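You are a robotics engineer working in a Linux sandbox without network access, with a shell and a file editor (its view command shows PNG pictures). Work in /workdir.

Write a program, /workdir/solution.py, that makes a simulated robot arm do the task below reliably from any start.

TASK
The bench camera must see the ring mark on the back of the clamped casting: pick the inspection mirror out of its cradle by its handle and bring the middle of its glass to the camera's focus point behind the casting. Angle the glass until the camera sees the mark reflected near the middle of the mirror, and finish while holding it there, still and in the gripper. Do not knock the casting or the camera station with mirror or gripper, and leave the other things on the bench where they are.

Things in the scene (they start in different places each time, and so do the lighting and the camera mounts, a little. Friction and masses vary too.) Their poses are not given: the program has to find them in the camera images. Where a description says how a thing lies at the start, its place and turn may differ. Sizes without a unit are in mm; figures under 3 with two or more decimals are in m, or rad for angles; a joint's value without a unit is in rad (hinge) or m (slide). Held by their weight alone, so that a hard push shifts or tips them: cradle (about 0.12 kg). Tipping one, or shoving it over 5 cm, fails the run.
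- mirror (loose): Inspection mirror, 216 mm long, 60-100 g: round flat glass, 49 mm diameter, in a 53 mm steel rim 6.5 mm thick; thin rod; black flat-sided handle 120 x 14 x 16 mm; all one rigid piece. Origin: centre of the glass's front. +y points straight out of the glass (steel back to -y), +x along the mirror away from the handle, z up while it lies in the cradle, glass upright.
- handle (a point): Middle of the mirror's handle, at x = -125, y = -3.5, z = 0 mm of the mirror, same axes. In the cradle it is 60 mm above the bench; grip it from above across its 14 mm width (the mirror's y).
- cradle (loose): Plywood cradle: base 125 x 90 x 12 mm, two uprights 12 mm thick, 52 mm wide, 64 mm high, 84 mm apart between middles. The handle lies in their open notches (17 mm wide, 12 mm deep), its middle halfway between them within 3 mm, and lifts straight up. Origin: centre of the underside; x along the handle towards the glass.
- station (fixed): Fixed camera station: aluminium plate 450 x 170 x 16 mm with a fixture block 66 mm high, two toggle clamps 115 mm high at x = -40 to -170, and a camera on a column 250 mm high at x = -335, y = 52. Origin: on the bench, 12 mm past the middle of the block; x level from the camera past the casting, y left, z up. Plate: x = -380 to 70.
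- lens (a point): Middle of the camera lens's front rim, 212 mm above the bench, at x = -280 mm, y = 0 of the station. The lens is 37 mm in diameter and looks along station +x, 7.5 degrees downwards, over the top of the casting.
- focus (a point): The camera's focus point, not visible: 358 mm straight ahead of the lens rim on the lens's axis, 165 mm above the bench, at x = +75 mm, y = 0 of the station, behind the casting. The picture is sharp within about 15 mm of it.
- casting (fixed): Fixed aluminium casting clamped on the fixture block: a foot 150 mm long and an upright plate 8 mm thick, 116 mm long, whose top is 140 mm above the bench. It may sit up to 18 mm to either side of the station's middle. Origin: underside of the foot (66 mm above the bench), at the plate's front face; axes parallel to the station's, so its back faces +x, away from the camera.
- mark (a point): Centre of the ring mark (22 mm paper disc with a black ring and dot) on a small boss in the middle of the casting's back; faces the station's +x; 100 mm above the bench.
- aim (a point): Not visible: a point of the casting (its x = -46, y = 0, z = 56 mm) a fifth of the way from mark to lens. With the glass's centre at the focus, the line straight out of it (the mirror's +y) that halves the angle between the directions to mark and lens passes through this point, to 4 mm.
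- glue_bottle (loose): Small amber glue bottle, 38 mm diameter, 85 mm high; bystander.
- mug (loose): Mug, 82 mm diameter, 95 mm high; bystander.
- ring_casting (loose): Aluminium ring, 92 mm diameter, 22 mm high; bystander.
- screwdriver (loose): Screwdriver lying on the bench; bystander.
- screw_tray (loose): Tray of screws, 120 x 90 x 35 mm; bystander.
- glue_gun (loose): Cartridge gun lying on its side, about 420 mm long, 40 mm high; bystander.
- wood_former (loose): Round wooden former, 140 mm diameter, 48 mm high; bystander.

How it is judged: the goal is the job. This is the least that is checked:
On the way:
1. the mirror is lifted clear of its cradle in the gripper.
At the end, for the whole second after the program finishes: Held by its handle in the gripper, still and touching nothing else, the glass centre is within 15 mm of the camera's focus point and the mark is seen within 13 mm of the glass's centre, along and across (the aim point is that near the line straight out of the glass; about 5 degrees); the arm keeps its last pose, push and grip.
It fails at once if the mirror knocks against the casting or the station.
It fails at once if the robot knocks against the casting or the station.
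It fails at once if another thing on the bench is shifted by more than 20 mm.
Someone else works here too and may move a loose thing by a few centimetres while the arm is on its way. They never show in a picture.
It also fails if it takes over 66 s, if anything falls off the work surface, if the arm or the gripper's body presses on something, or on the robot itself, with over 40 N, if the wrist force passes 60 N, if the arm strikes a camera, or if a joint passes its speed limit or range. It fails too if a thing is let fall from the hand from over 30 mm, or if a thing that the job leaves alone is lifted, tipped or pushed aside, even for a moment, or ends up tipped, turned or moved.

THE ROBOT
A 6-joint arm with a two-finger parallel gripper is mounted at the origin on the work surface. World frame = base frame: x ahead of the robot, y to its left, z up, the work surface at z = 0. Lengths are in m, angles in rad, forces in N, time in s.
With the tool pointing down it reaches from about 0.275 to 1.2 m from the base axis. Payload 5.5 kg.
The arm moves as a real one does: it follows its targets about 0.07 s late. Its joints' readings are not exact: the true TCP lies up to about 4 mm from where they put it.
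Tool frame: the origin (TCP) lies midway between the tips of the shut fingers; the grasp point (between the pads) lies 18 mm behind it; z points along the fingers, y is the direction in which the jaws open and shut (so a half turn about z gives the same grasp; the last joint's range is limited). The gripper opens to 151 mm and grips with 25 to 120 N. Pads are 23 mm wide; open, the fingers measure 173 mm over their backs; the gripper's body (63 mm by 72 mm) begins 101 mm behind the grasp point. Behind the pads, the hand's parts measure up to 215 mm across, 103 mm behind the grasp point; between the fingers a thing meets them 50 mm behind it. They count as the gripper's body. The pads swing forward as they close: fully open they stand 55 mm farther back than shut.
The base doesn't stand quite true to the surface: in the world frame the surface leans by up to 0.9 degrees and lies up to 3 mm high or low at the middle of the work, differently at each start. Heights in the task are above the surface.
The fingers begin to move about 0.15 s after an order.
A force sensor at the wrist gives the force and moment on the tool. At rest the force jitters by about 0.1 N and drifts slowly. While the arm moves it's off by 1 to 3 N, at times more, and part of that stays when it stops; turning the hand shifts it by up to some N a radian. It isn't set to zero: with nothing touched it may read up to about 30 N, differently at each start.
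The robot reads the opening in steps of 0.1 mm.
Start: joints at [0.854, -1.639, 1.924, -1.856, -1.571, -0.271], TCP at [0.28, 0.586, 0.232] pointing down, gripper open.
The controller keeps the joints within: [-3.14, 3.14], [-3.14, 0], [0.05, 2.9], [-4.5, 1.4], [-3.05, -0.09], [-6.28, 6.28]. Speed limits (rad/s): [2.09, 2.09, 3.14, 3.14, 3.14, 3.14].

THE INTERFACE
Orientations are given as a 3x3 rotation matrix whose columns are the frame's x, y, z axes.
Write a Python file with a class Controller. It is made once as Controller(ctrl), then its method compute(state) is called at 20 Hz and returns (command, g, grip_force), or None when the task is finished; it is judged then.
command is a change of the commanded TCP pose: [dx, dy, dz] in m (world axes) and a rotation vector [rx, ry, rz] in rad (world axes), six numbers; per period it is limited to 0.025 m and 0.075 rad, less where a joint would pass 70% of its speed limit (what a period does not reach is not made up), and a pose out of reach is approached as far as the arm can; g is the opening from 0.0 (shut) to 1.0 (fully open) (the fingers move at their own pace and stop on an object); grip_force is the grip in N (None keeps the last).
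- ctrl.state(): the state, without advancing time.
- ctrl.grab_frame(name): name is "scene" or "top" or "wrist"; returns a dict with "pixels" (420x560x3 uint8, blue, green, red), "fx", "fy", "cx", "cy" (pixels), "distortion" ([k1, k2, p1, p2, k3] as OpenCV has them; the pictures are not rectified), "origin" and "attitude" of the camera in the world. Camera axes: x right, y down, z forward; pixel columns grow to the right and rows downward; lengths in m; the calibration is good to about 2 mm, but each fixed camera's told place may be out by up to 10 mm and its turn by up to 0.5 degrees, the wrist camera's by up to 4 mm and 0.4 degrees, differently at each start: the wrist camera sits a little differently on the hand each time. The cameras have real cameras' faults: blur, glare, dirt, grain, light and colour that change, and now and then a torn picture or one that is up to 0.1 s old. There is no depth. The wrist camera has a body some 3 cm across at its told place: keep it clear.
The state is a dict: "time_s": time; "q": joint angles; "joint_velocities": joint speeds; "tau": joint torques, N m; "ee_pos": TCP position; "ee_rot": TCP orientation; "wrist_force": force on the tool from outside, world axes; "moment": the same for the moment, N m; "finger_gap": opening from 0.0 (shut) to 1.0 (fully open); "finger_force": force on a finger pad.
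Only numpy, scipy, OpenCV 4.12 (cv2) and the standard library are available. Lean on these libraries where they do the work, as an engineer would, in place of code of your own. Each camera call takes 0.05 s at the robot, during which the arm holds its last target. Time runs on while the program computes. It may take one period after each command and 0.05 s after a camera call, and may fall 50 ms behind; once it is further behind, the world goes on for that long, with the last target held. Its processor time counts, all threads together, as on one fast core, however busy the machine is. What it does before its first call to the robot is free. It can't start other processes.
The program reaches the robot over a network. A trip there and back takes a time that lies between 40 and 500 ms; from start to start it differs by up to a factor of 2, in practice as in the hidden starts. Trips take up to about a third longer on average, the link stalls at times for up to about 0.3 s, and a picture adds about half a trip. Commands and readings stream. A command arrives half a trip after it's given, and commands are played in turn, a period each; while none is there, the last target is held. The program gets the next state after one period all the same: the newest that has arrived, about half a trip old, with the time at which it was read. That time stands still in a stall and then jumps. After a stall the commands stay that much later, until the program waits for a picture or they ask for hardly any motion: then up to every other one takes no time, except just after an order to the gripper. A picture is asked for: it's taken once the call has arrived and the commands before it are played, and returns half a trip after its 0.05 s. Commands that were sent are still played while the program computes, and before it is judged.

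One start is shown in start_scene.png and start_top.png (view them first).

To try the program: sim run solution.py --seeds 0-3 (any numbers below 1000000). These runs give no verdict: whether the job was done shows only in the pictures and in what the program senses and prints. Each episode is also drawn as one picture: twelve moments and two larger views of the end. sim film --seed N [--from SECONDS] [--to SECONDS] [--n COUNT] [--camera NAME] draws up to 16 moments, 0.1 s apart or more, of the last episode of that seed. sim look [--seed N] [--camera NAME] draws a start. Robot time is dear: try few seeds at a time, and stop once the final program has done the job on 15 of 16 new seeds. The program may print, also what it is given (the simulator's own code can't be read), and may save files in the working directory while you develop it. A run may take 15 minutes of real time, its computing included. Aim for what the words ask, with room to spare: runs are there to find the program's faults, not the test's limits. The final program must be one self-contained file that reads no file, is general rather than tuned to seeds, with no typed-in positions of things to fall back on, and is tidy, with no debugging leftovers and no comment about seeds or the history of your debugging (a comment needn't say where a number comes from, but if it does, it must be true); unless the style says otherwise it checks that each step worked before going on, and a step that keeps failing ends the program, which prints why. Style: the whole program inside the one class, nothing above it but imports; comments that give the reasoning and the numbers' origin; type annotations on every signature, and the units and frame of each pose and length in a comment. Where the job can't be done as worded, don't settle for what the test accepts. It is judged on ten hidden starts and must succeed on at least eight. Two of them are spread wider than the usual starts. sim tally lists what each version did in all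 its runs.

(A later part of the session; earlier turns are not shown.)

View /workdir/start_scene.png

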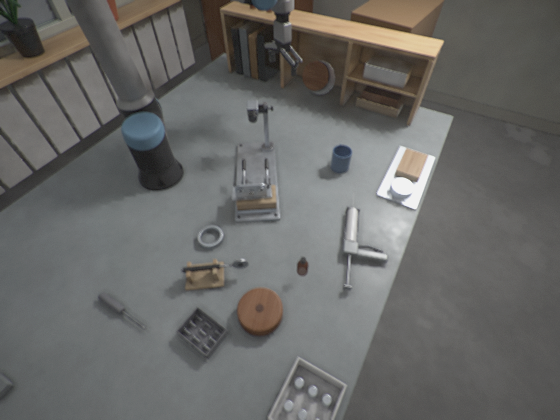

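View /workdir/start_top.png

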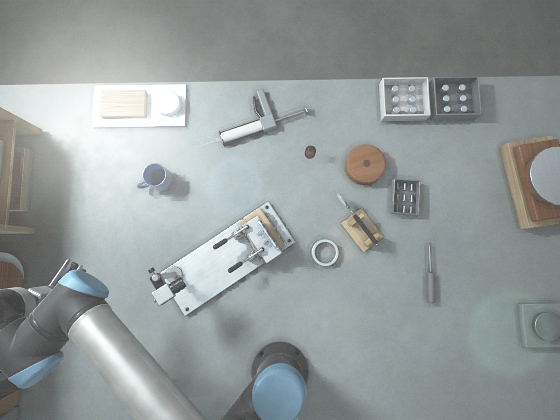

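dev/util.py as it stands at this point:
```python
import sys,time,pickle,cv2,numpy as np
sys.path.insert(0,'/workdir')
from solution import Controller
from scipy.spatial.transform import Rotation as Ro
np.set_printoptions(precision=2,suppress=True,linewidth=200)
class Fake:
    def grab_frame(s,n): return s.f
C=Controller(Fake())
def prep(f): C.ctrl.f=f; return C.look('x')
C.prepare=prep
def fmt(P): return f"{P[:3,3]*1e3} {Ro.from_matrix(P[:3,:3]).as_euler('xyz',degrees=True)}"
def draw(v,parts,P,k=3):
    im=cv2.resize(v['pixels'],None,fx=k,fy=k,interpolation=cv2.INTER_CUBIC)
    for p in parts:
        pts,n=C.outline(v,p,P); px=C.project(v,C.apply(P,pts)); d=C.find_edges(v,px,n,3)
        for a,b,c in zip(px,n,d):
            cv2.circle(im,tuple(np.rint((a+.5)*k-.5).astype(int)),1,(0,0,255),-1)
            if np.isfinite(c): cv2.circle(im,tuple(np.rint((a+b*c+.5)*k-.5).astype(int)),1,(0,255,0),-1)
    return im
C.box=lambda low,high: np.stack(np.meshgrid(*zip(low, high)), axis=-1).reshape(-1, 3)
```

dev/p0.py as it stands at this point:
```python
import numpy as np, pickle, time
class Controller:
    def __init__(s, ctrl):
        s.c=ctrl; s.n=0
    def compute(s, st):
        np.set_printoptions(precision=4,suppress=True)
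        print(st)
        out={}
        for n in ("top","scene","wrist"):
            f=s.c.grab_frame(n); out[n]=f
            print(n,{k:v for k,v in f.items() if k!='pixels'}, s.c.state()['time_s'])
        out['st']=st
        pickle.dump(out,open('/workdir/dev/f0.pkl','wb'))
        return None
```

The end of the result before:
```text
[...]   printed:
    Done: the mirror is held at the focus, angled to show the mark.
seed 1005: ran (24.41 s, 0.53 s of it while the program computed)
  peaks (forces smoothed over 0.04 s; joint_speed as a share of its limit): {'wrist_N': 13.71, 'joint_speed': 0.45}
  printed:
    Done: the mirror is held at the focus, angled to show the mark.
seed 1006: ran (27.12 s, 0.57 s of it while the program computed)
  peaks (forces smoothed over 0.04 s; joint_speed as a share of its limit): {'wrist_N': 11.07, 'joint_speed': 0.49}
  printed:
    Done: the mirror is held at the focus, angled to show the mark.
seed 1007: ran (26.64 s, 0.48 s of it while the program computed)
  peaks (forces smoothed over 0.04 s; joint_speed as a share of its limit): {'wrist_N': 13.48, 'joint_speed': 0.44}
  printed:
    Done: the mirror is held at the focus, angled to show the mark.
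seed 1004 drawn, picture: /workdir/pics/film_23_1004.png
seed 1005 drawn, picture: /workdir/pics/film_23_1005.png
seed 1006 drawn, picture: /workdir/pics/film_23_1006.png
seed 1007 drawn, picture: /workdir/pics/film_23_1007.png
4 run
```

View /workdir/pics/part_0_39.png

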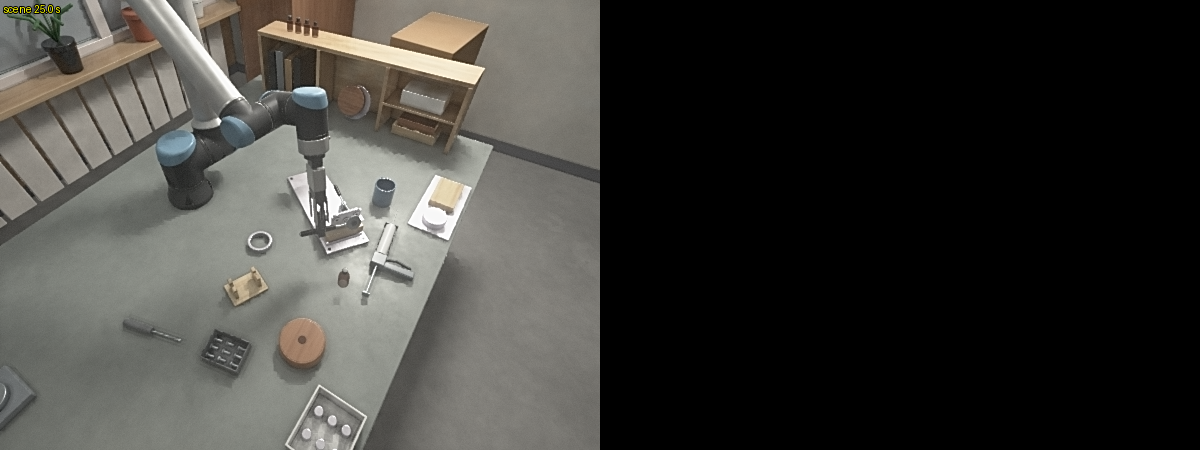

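```bash
cd /workdir; (sim run solution.py --seeds 1008-1011; sim run solution.py --seeds 1012-1015) | grep -v -e drawn -e printed; sim tally
cat > dev/fin.py <<'E'
from util import *
import glob,subprocess
f0=pickle.load(open('dev/f0.pkl','rb')); T=[];W=[]
def film(s,cam,t): return cv2.imread(subprocess.run(f'sim film --seed {s} --from {t} --to {t+.1} --n 1 --camera {cam}',shell=True,capture_output=True,text=True).stdout.split()[-1])[:450,:600]
for s in range(1000,1016):
    big=cv2.imread(glob.glob(f'pics/film_*_{s}.png')[0]); row=[]
    out=subprocess.run(f'sim film --seed {s} --from 22 --n 2 --camera scene',shell=True,capture_output=True,text=True).stdout.split()[-1]
    for cam,end in(('top',big[675:,600:]),('scene',cv2.imread(out)[:450,600:])):
        v=prep({**f0[cam],'pixels':cv2.resize(film(s,cam,0),(560,420),interpolation=cv2.INTER_AREA)})
        P,sc=C.search(v,C.pattern_station(),np.array([.6,0]),.5,.003,np.radians(np.arange(-100,0,1)))
        P,seen=C.fit([v],C.station_parts,P,(.001,.001,.002,.002,.002,.004))
        k=6; im=cv2.resize(end,(560*k,420*k),interpolation=cv2.INTER_CUBIC)
        n=C.AIM-C.FOCUS; n/=np.linalg.norm(n)
        pts=np.vstack([C.disc(C.FOCUS-.003*n,n,.0265)]+[C.outline(v,p,P)[0][::2] for p in C.station_parts])
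        for a in C.project(v,C.apply(P,pts)): cv2.circle(im,tuple(np.rint((a+.5)*k-.5).astype(int)),1,(0,0,255),-1)
        c=C.project(v,C.apply(P,np.array([.05,0,.11])))*k
        row.append(cv2.getRectSubPix(im,(245,300),tuple(map(float,c))))
    t=np.hstack(row); cv2.putText(t,str(s),(3,15),0,.5,(0,255,255)); T.append(t); W.append(big[675:975,:480])
for nm,A in(('m',T),('m2',W)): cv2.imwrite(f'dev/{nm}.png',np.vstack([np.hstack(A[k:k+4]) for k in range(0,16,4)]))
E
python3 dev/fin.py
```

View /workdir/dev/m.png

View /workdir/dev/m2.png

```text
seed 1008: ran (26.8 s, 0.57 s of it while the program computed)
  peaks (forces smoothed over 0.04 s; joint_speed as a share of its limit): {'wrist_N': 14.27, 'joint_speed': 0.38}
    Done: the mirror is held at the focus, angled to show the mark.
seed 1009: ran (23.52 s, 0.49 s of it while the program computed)
  peaks (forces smoothed over 0.04 s; joint_speed as a share of its limit): {'wrist_N': 14.05, 'joint_speed': 0.48}
    Done: the mirror is held at the focus, angled to show the mark.
seed 1010: ran (26.77 s, 0.53 s of it while the program computed)
  peaks (forces smoothed over 0.04 s; joint_speed as a share of its limit): {'wrist_N': 13.82, 'joint_speed': 0.34}
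    Done: the mirror is held at the focus, angled to show the mark.
seed 1011: ran (25.76 s, 0.53 s of it while the program computed)
  peaks (forces smoothed over 0.04 s; joint_speed as a share of its limit): {'wrist_N': 14.24, 'joint_speed': 0.39}
    Done: the mirror is held at the focus, angled to show the mark.
4 run
seed 1012: ran (24.38 s, 0.52 s of it while the program computed)
  peaks (forces smoothed over 0.04 s; joint_speed as a share of its limit): {'wrist_N': 14.04, 'joint_speed': 0.37}
    Done: the mirror is held at the focus, angled to show the mark.
seed 1013: ran (27.5 s, 0.47 s of it while the program computed)
  peaks (forces smoothed over 0.04 s; joint_speed as a share of its limit): {'wrist_N': 13.58, 'joint_speed': 0.39}
    Done: the mirror is held at the focus, angled to show the mark.
seed 1014: ran (25.53 s, 0.51 s of it while the program computed)
  peaks (forces smoothed over 0.04 s; joint_speed as a share of its limit): {'wrist_N': 14.55, 'joint_speed': 0.39}
    Done: the mirror is held at the focus, angled to show the mark.
seed 1015: ran (26.82 s, 0.48 s of it while the program computed)
  peaks (forces smoothed over 0.04 s; joint_speed as a share of its limit): {'wrist_N': 16.09, 'joint_speed': 0.52}
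    Done: the mirror is held at the focus, angled to show the mark.
4 run
version 1, dev/p0.py: 1 runs, on seeds 0; peak wrist force 0 N, highest fall 0 mm, largest shift of a thing to be left alone 0 mm
version 2, dev/p1.py: 1 runs, on seeds 0; peak wrist force 4 N, highest fall 0 mm, largest shift of a thing to be left alone 0 mm
version 3, dev/dbg.py: 2 runs, on seeds 0-1; peak wrist force 20 N, highest fall 0 mm, largest shift of a thing to be left alone 0 mm
version 4, dev/dbg.py: 2 runs, on seeds 0-1; peak wrist force 18 N, highest fall 0 mm, largest shift of a thing to be left alone 0 mm
version 5, dev/dbg.py: 4 runs, on seeds 9-12; peak wrist force 17 N, highest fall 0 mm, largest shift of a thing to be left alone 0 mm
version 6, dev/dbg.py: 1 runs, on seeds 12; peak wrist force 14 N, highest fall 0 mm, largest shift of a thing to be left alone 0 mm
version 7, dev/dbg.py: 4 runs, on seeds 2,22,32,39; peak wrist force 16 N, highest fall 0 mm, largest shift of a thing to be left alone 0 mm
version 8, solution.py as it stands: 16 runs, on seeds 1000-1015; peak wrist force 17 N, highest fall 0 mm, largest shift of a thing to be left alone 0 mm
```

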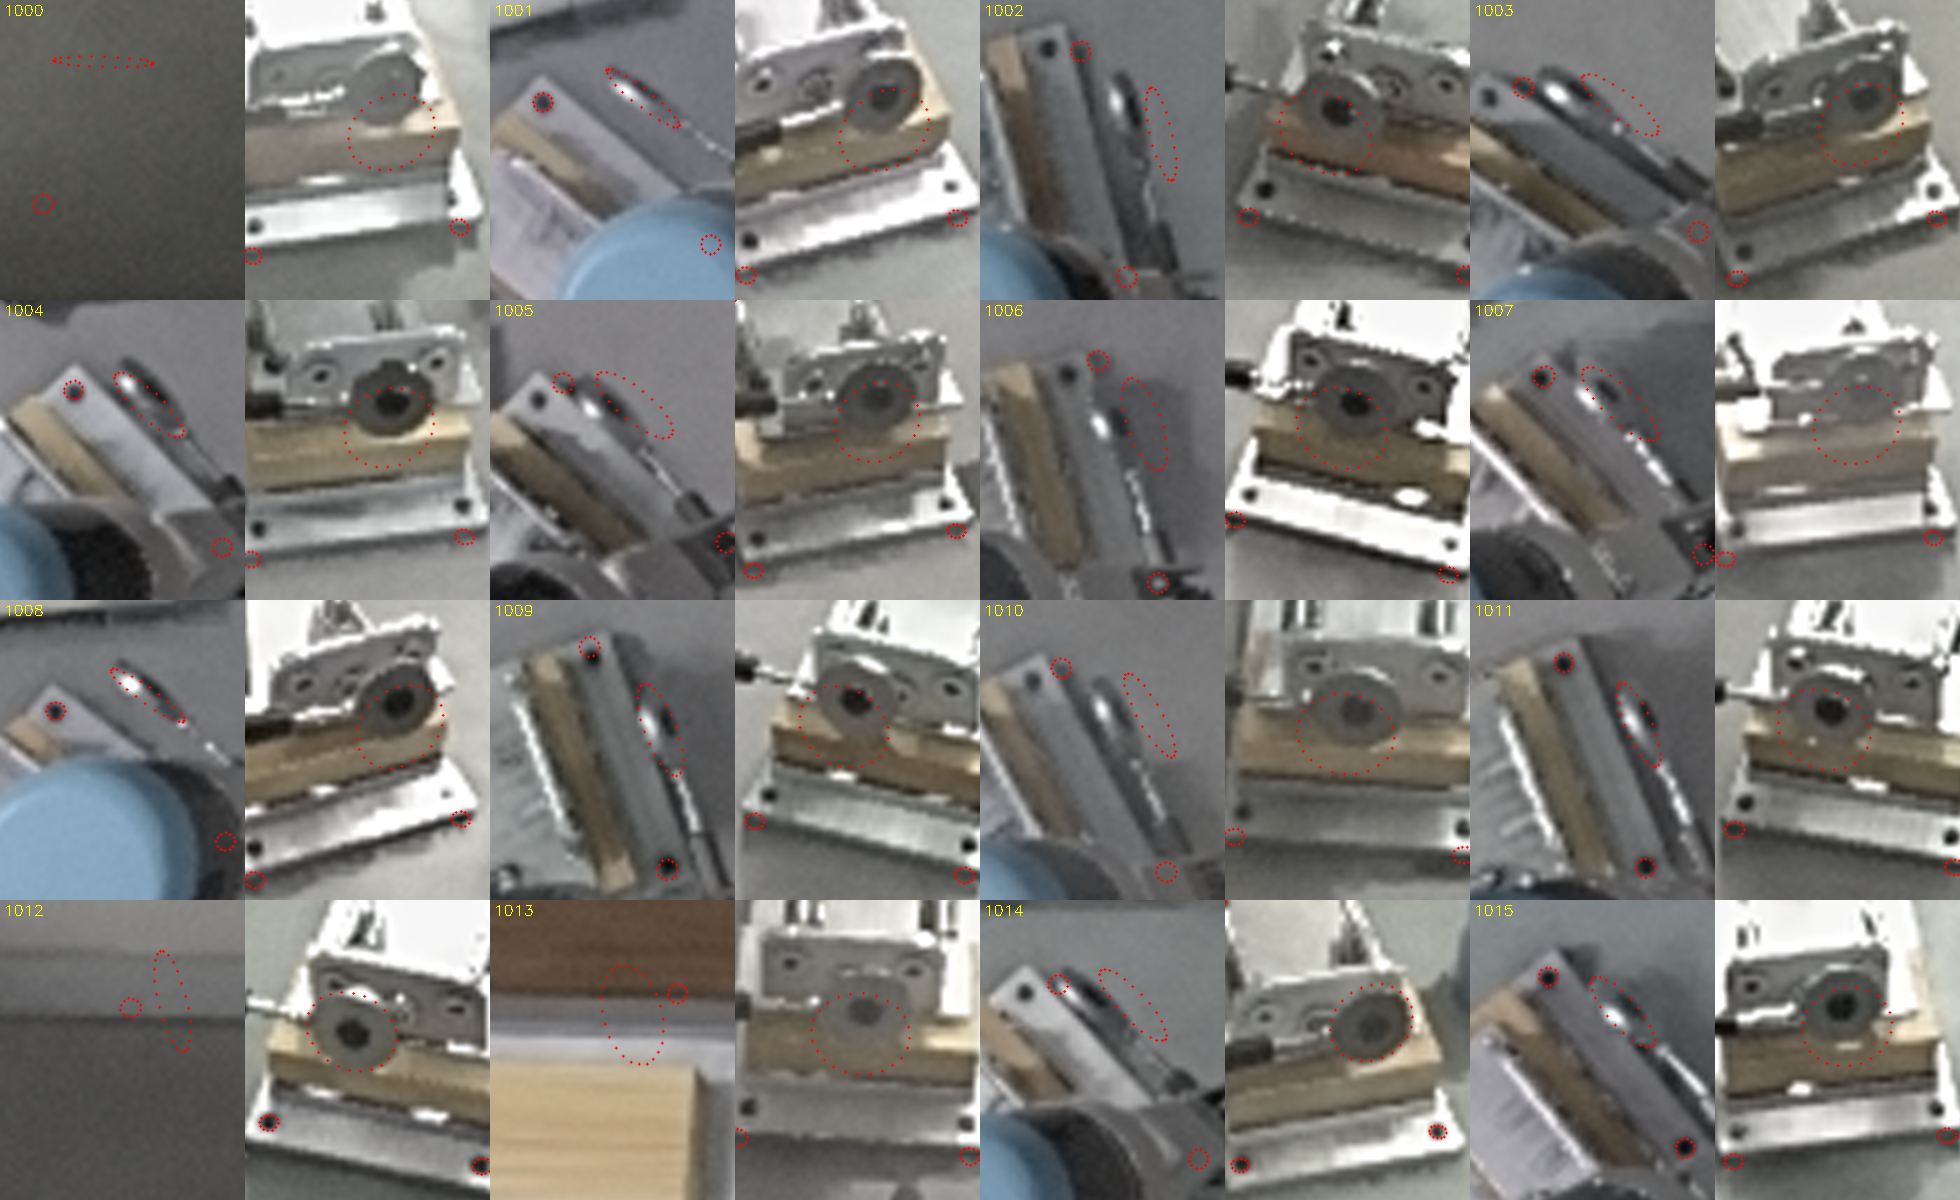

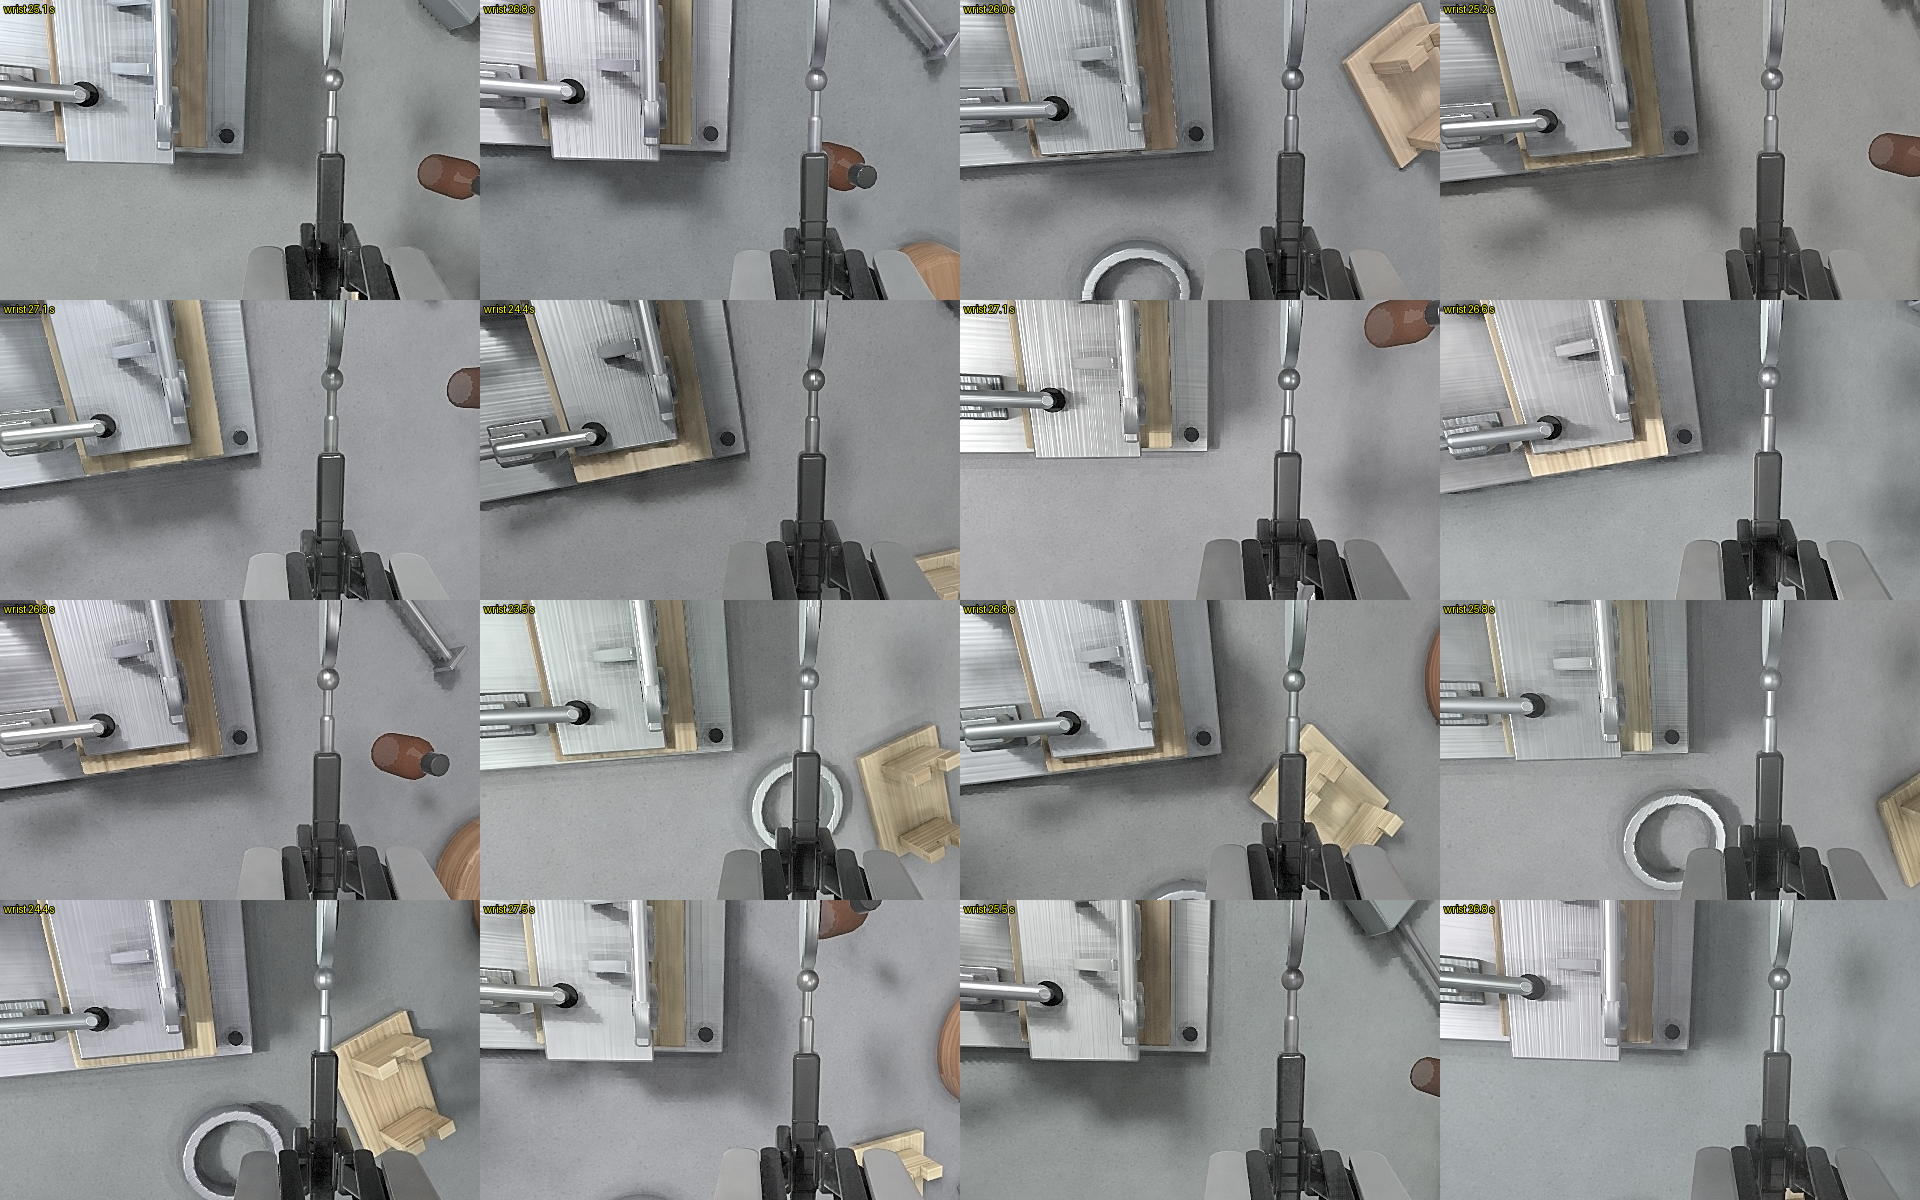

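```bash
cd /workdir; cat > dev/fin.py <<'E'
from util import *
import glob,subprocess
f0=pickle.load(open('dev/f0.pkl','rb')); T=[]
def sh(c): return cv2.imread(subprocess.run(c,shell=True,capture_output=True,text=True).stdout.split()[-1])
K={}
for cam in('top','scene'):
    f=f0[cam]; a=sh(f'sim film --seed 0 --from 0 --to 0.1 --n 1 --camera {cam}')[:450,:600]; sf=cv2.SIFT_create(contrastThreshold=.02)
    (k1,d1),(k2,d2)=sf.detectAndCompute(f['pixels'],None),sf.detectAndCompute(a,None)
    m=[x for x,y in cv2.BFMatcher().knnMatch(d1,d2,k=2) if x.distance<.75*y.distance]
    p=cv2.undistortPoints(np.array([k1[x.queryIdx].pt for x in m])[:,None],np.array([[f['fx'],0,f['cx']],[0,f['fy'],f['cy']],[0,0,1]]),f['distortion'])
    A,i=cv2.estimateAffinePartial2D(p*400,np.array([k2[x.trainIdx].pt for x in m]),ransacReprojThreshold=1.5); print(cam,A,i.sum())
    K[cam]={**f,'fx':A[0,0]*400,'fy':A[0,0]*400,'cx':A[0,2],'cy':A[1,2],'distortion':np.zeros(5)}
for s in range(1000,1016):
    row=[]
    for cam in K:
        two=sh(f'sim film --seed {s} --n 2 --camera {cam}'); end=two[:450,600:]
        v=prep({**K[cam],'pixels':two[:450,:600]})
        P,sc=C.search(v,C.pattern_station(),np.array([.6,0]),.5,.003,np.radians(np.arange(-100,0,1)))
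        P,sc=C.search(v,C.pattern_station(),P[:3,3],.01,.001,C.yaw(P)+np.radians(np.arange(-1,1.1,.25)))
        k=6; im=cv2.resize(end,None,fx=k,fy=k,interpolation=cv2.INTER_CUBIC)
        n=C.AIM-C.FOCUS; n/=np.linalg.norm(n)
        pts=np.vstack([C.disc(C.FOCUS-.003*n,n,.0265)]+[C.outline(v,p,P)[0][::2] for p in C.station_parts])
        for a in C.project(v,C.apply(P,pts)): cv2.circle(im,tuple(np.rint((a+.5)*k-.5).astype(int)),1,(0,0,255),-1)
        c=C.project(v,C.apply(P,np.array([.05,0,.11])))*k
        row.append(cv2.getRectSubPix(im,(245,300),tuple(map(float,c))))
    t=np.hstack(row); cv2.putText(t,str(s),(3,15),0,.5,(0,255,255)); T.append(t)
cv2.imwrite(f'dev/m.png',np.vstack([np.hstack(T[k:k+4]) for k in range(0,16,4)]))
E
python3 dev/fin.py
```

View /workdir/dev/m.png

```text
top [[  1.04  -0.   299.46]
 [  0.     1.04 224.35]] 136
scene [[  0.83  -0.   299.46]
 [  0.     0.83 224.51]] 154
```

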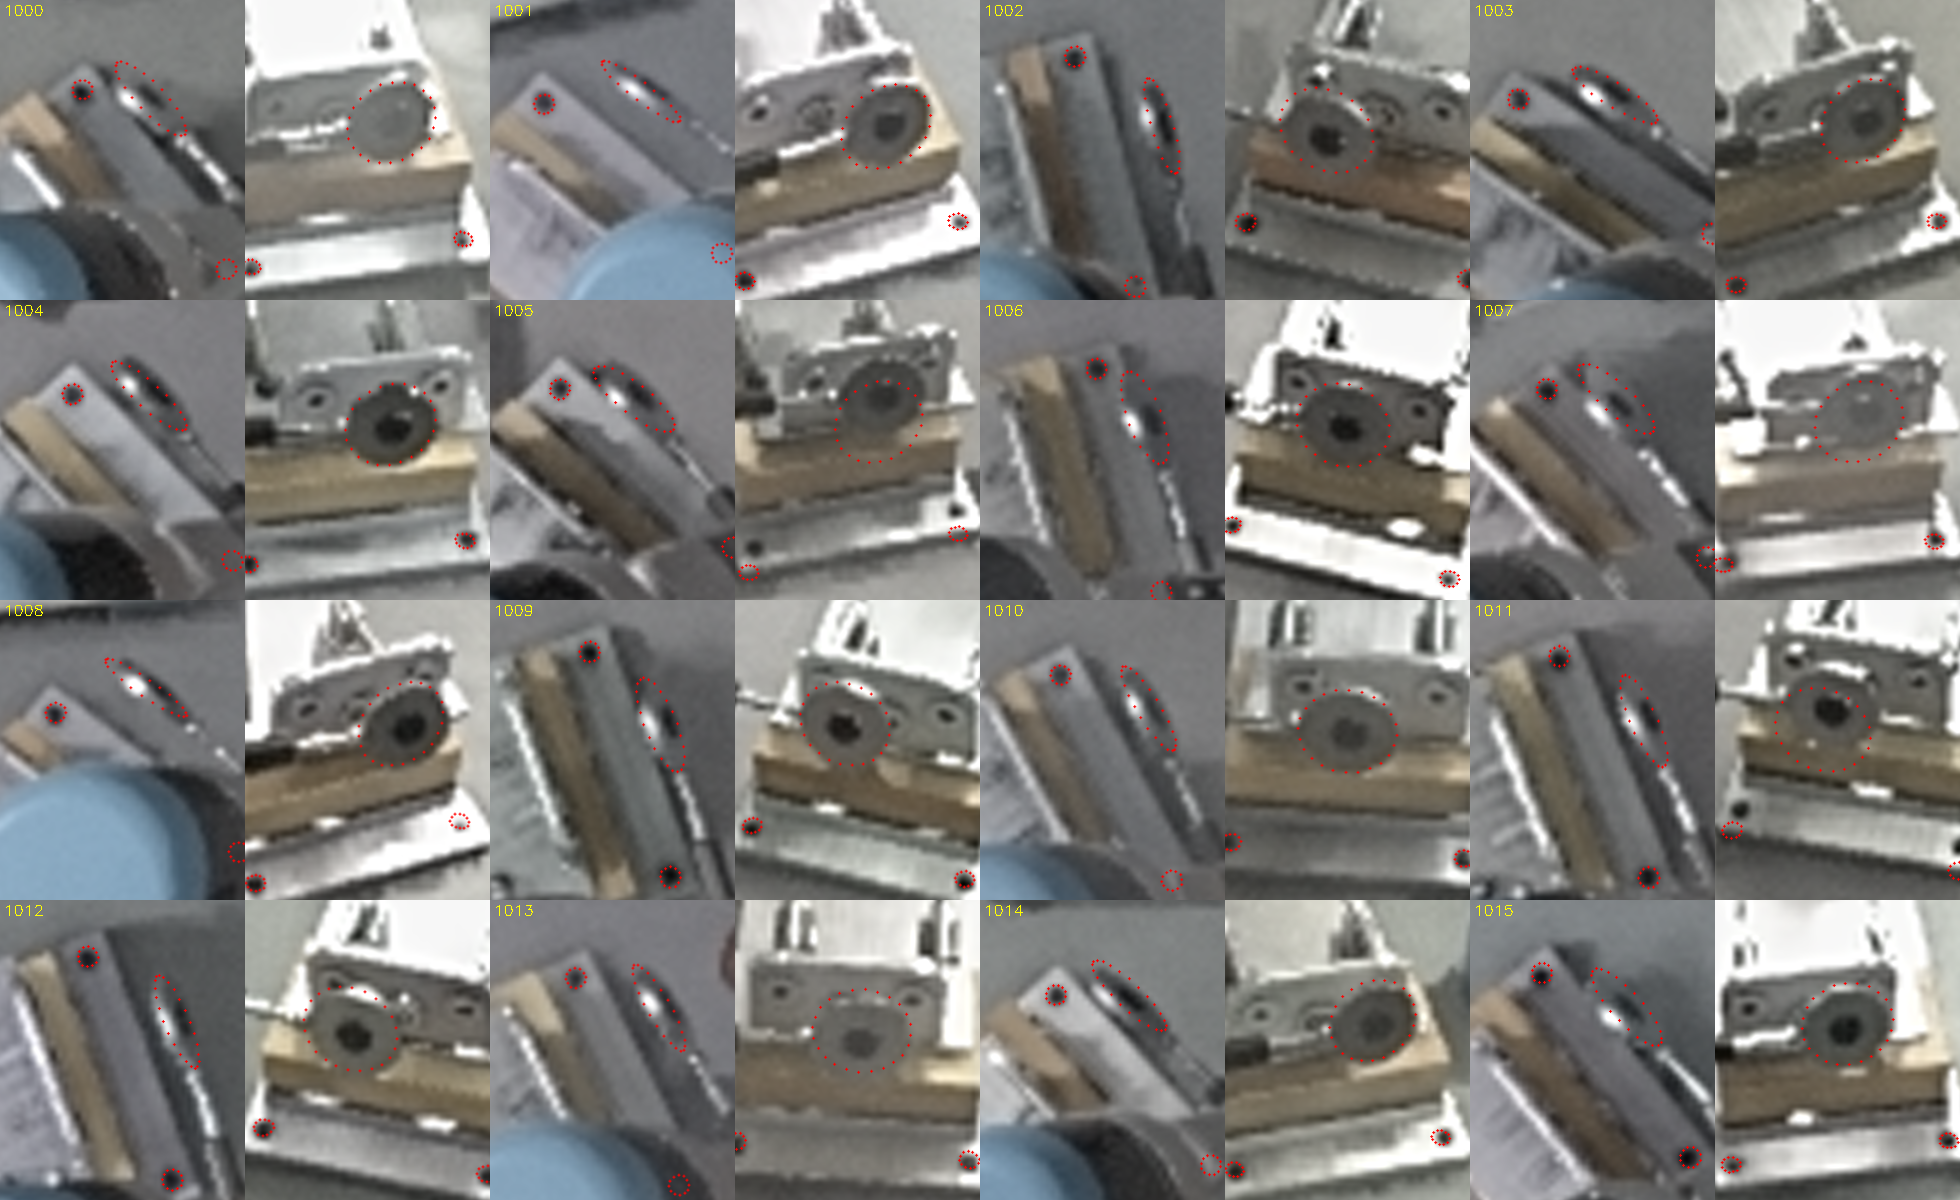

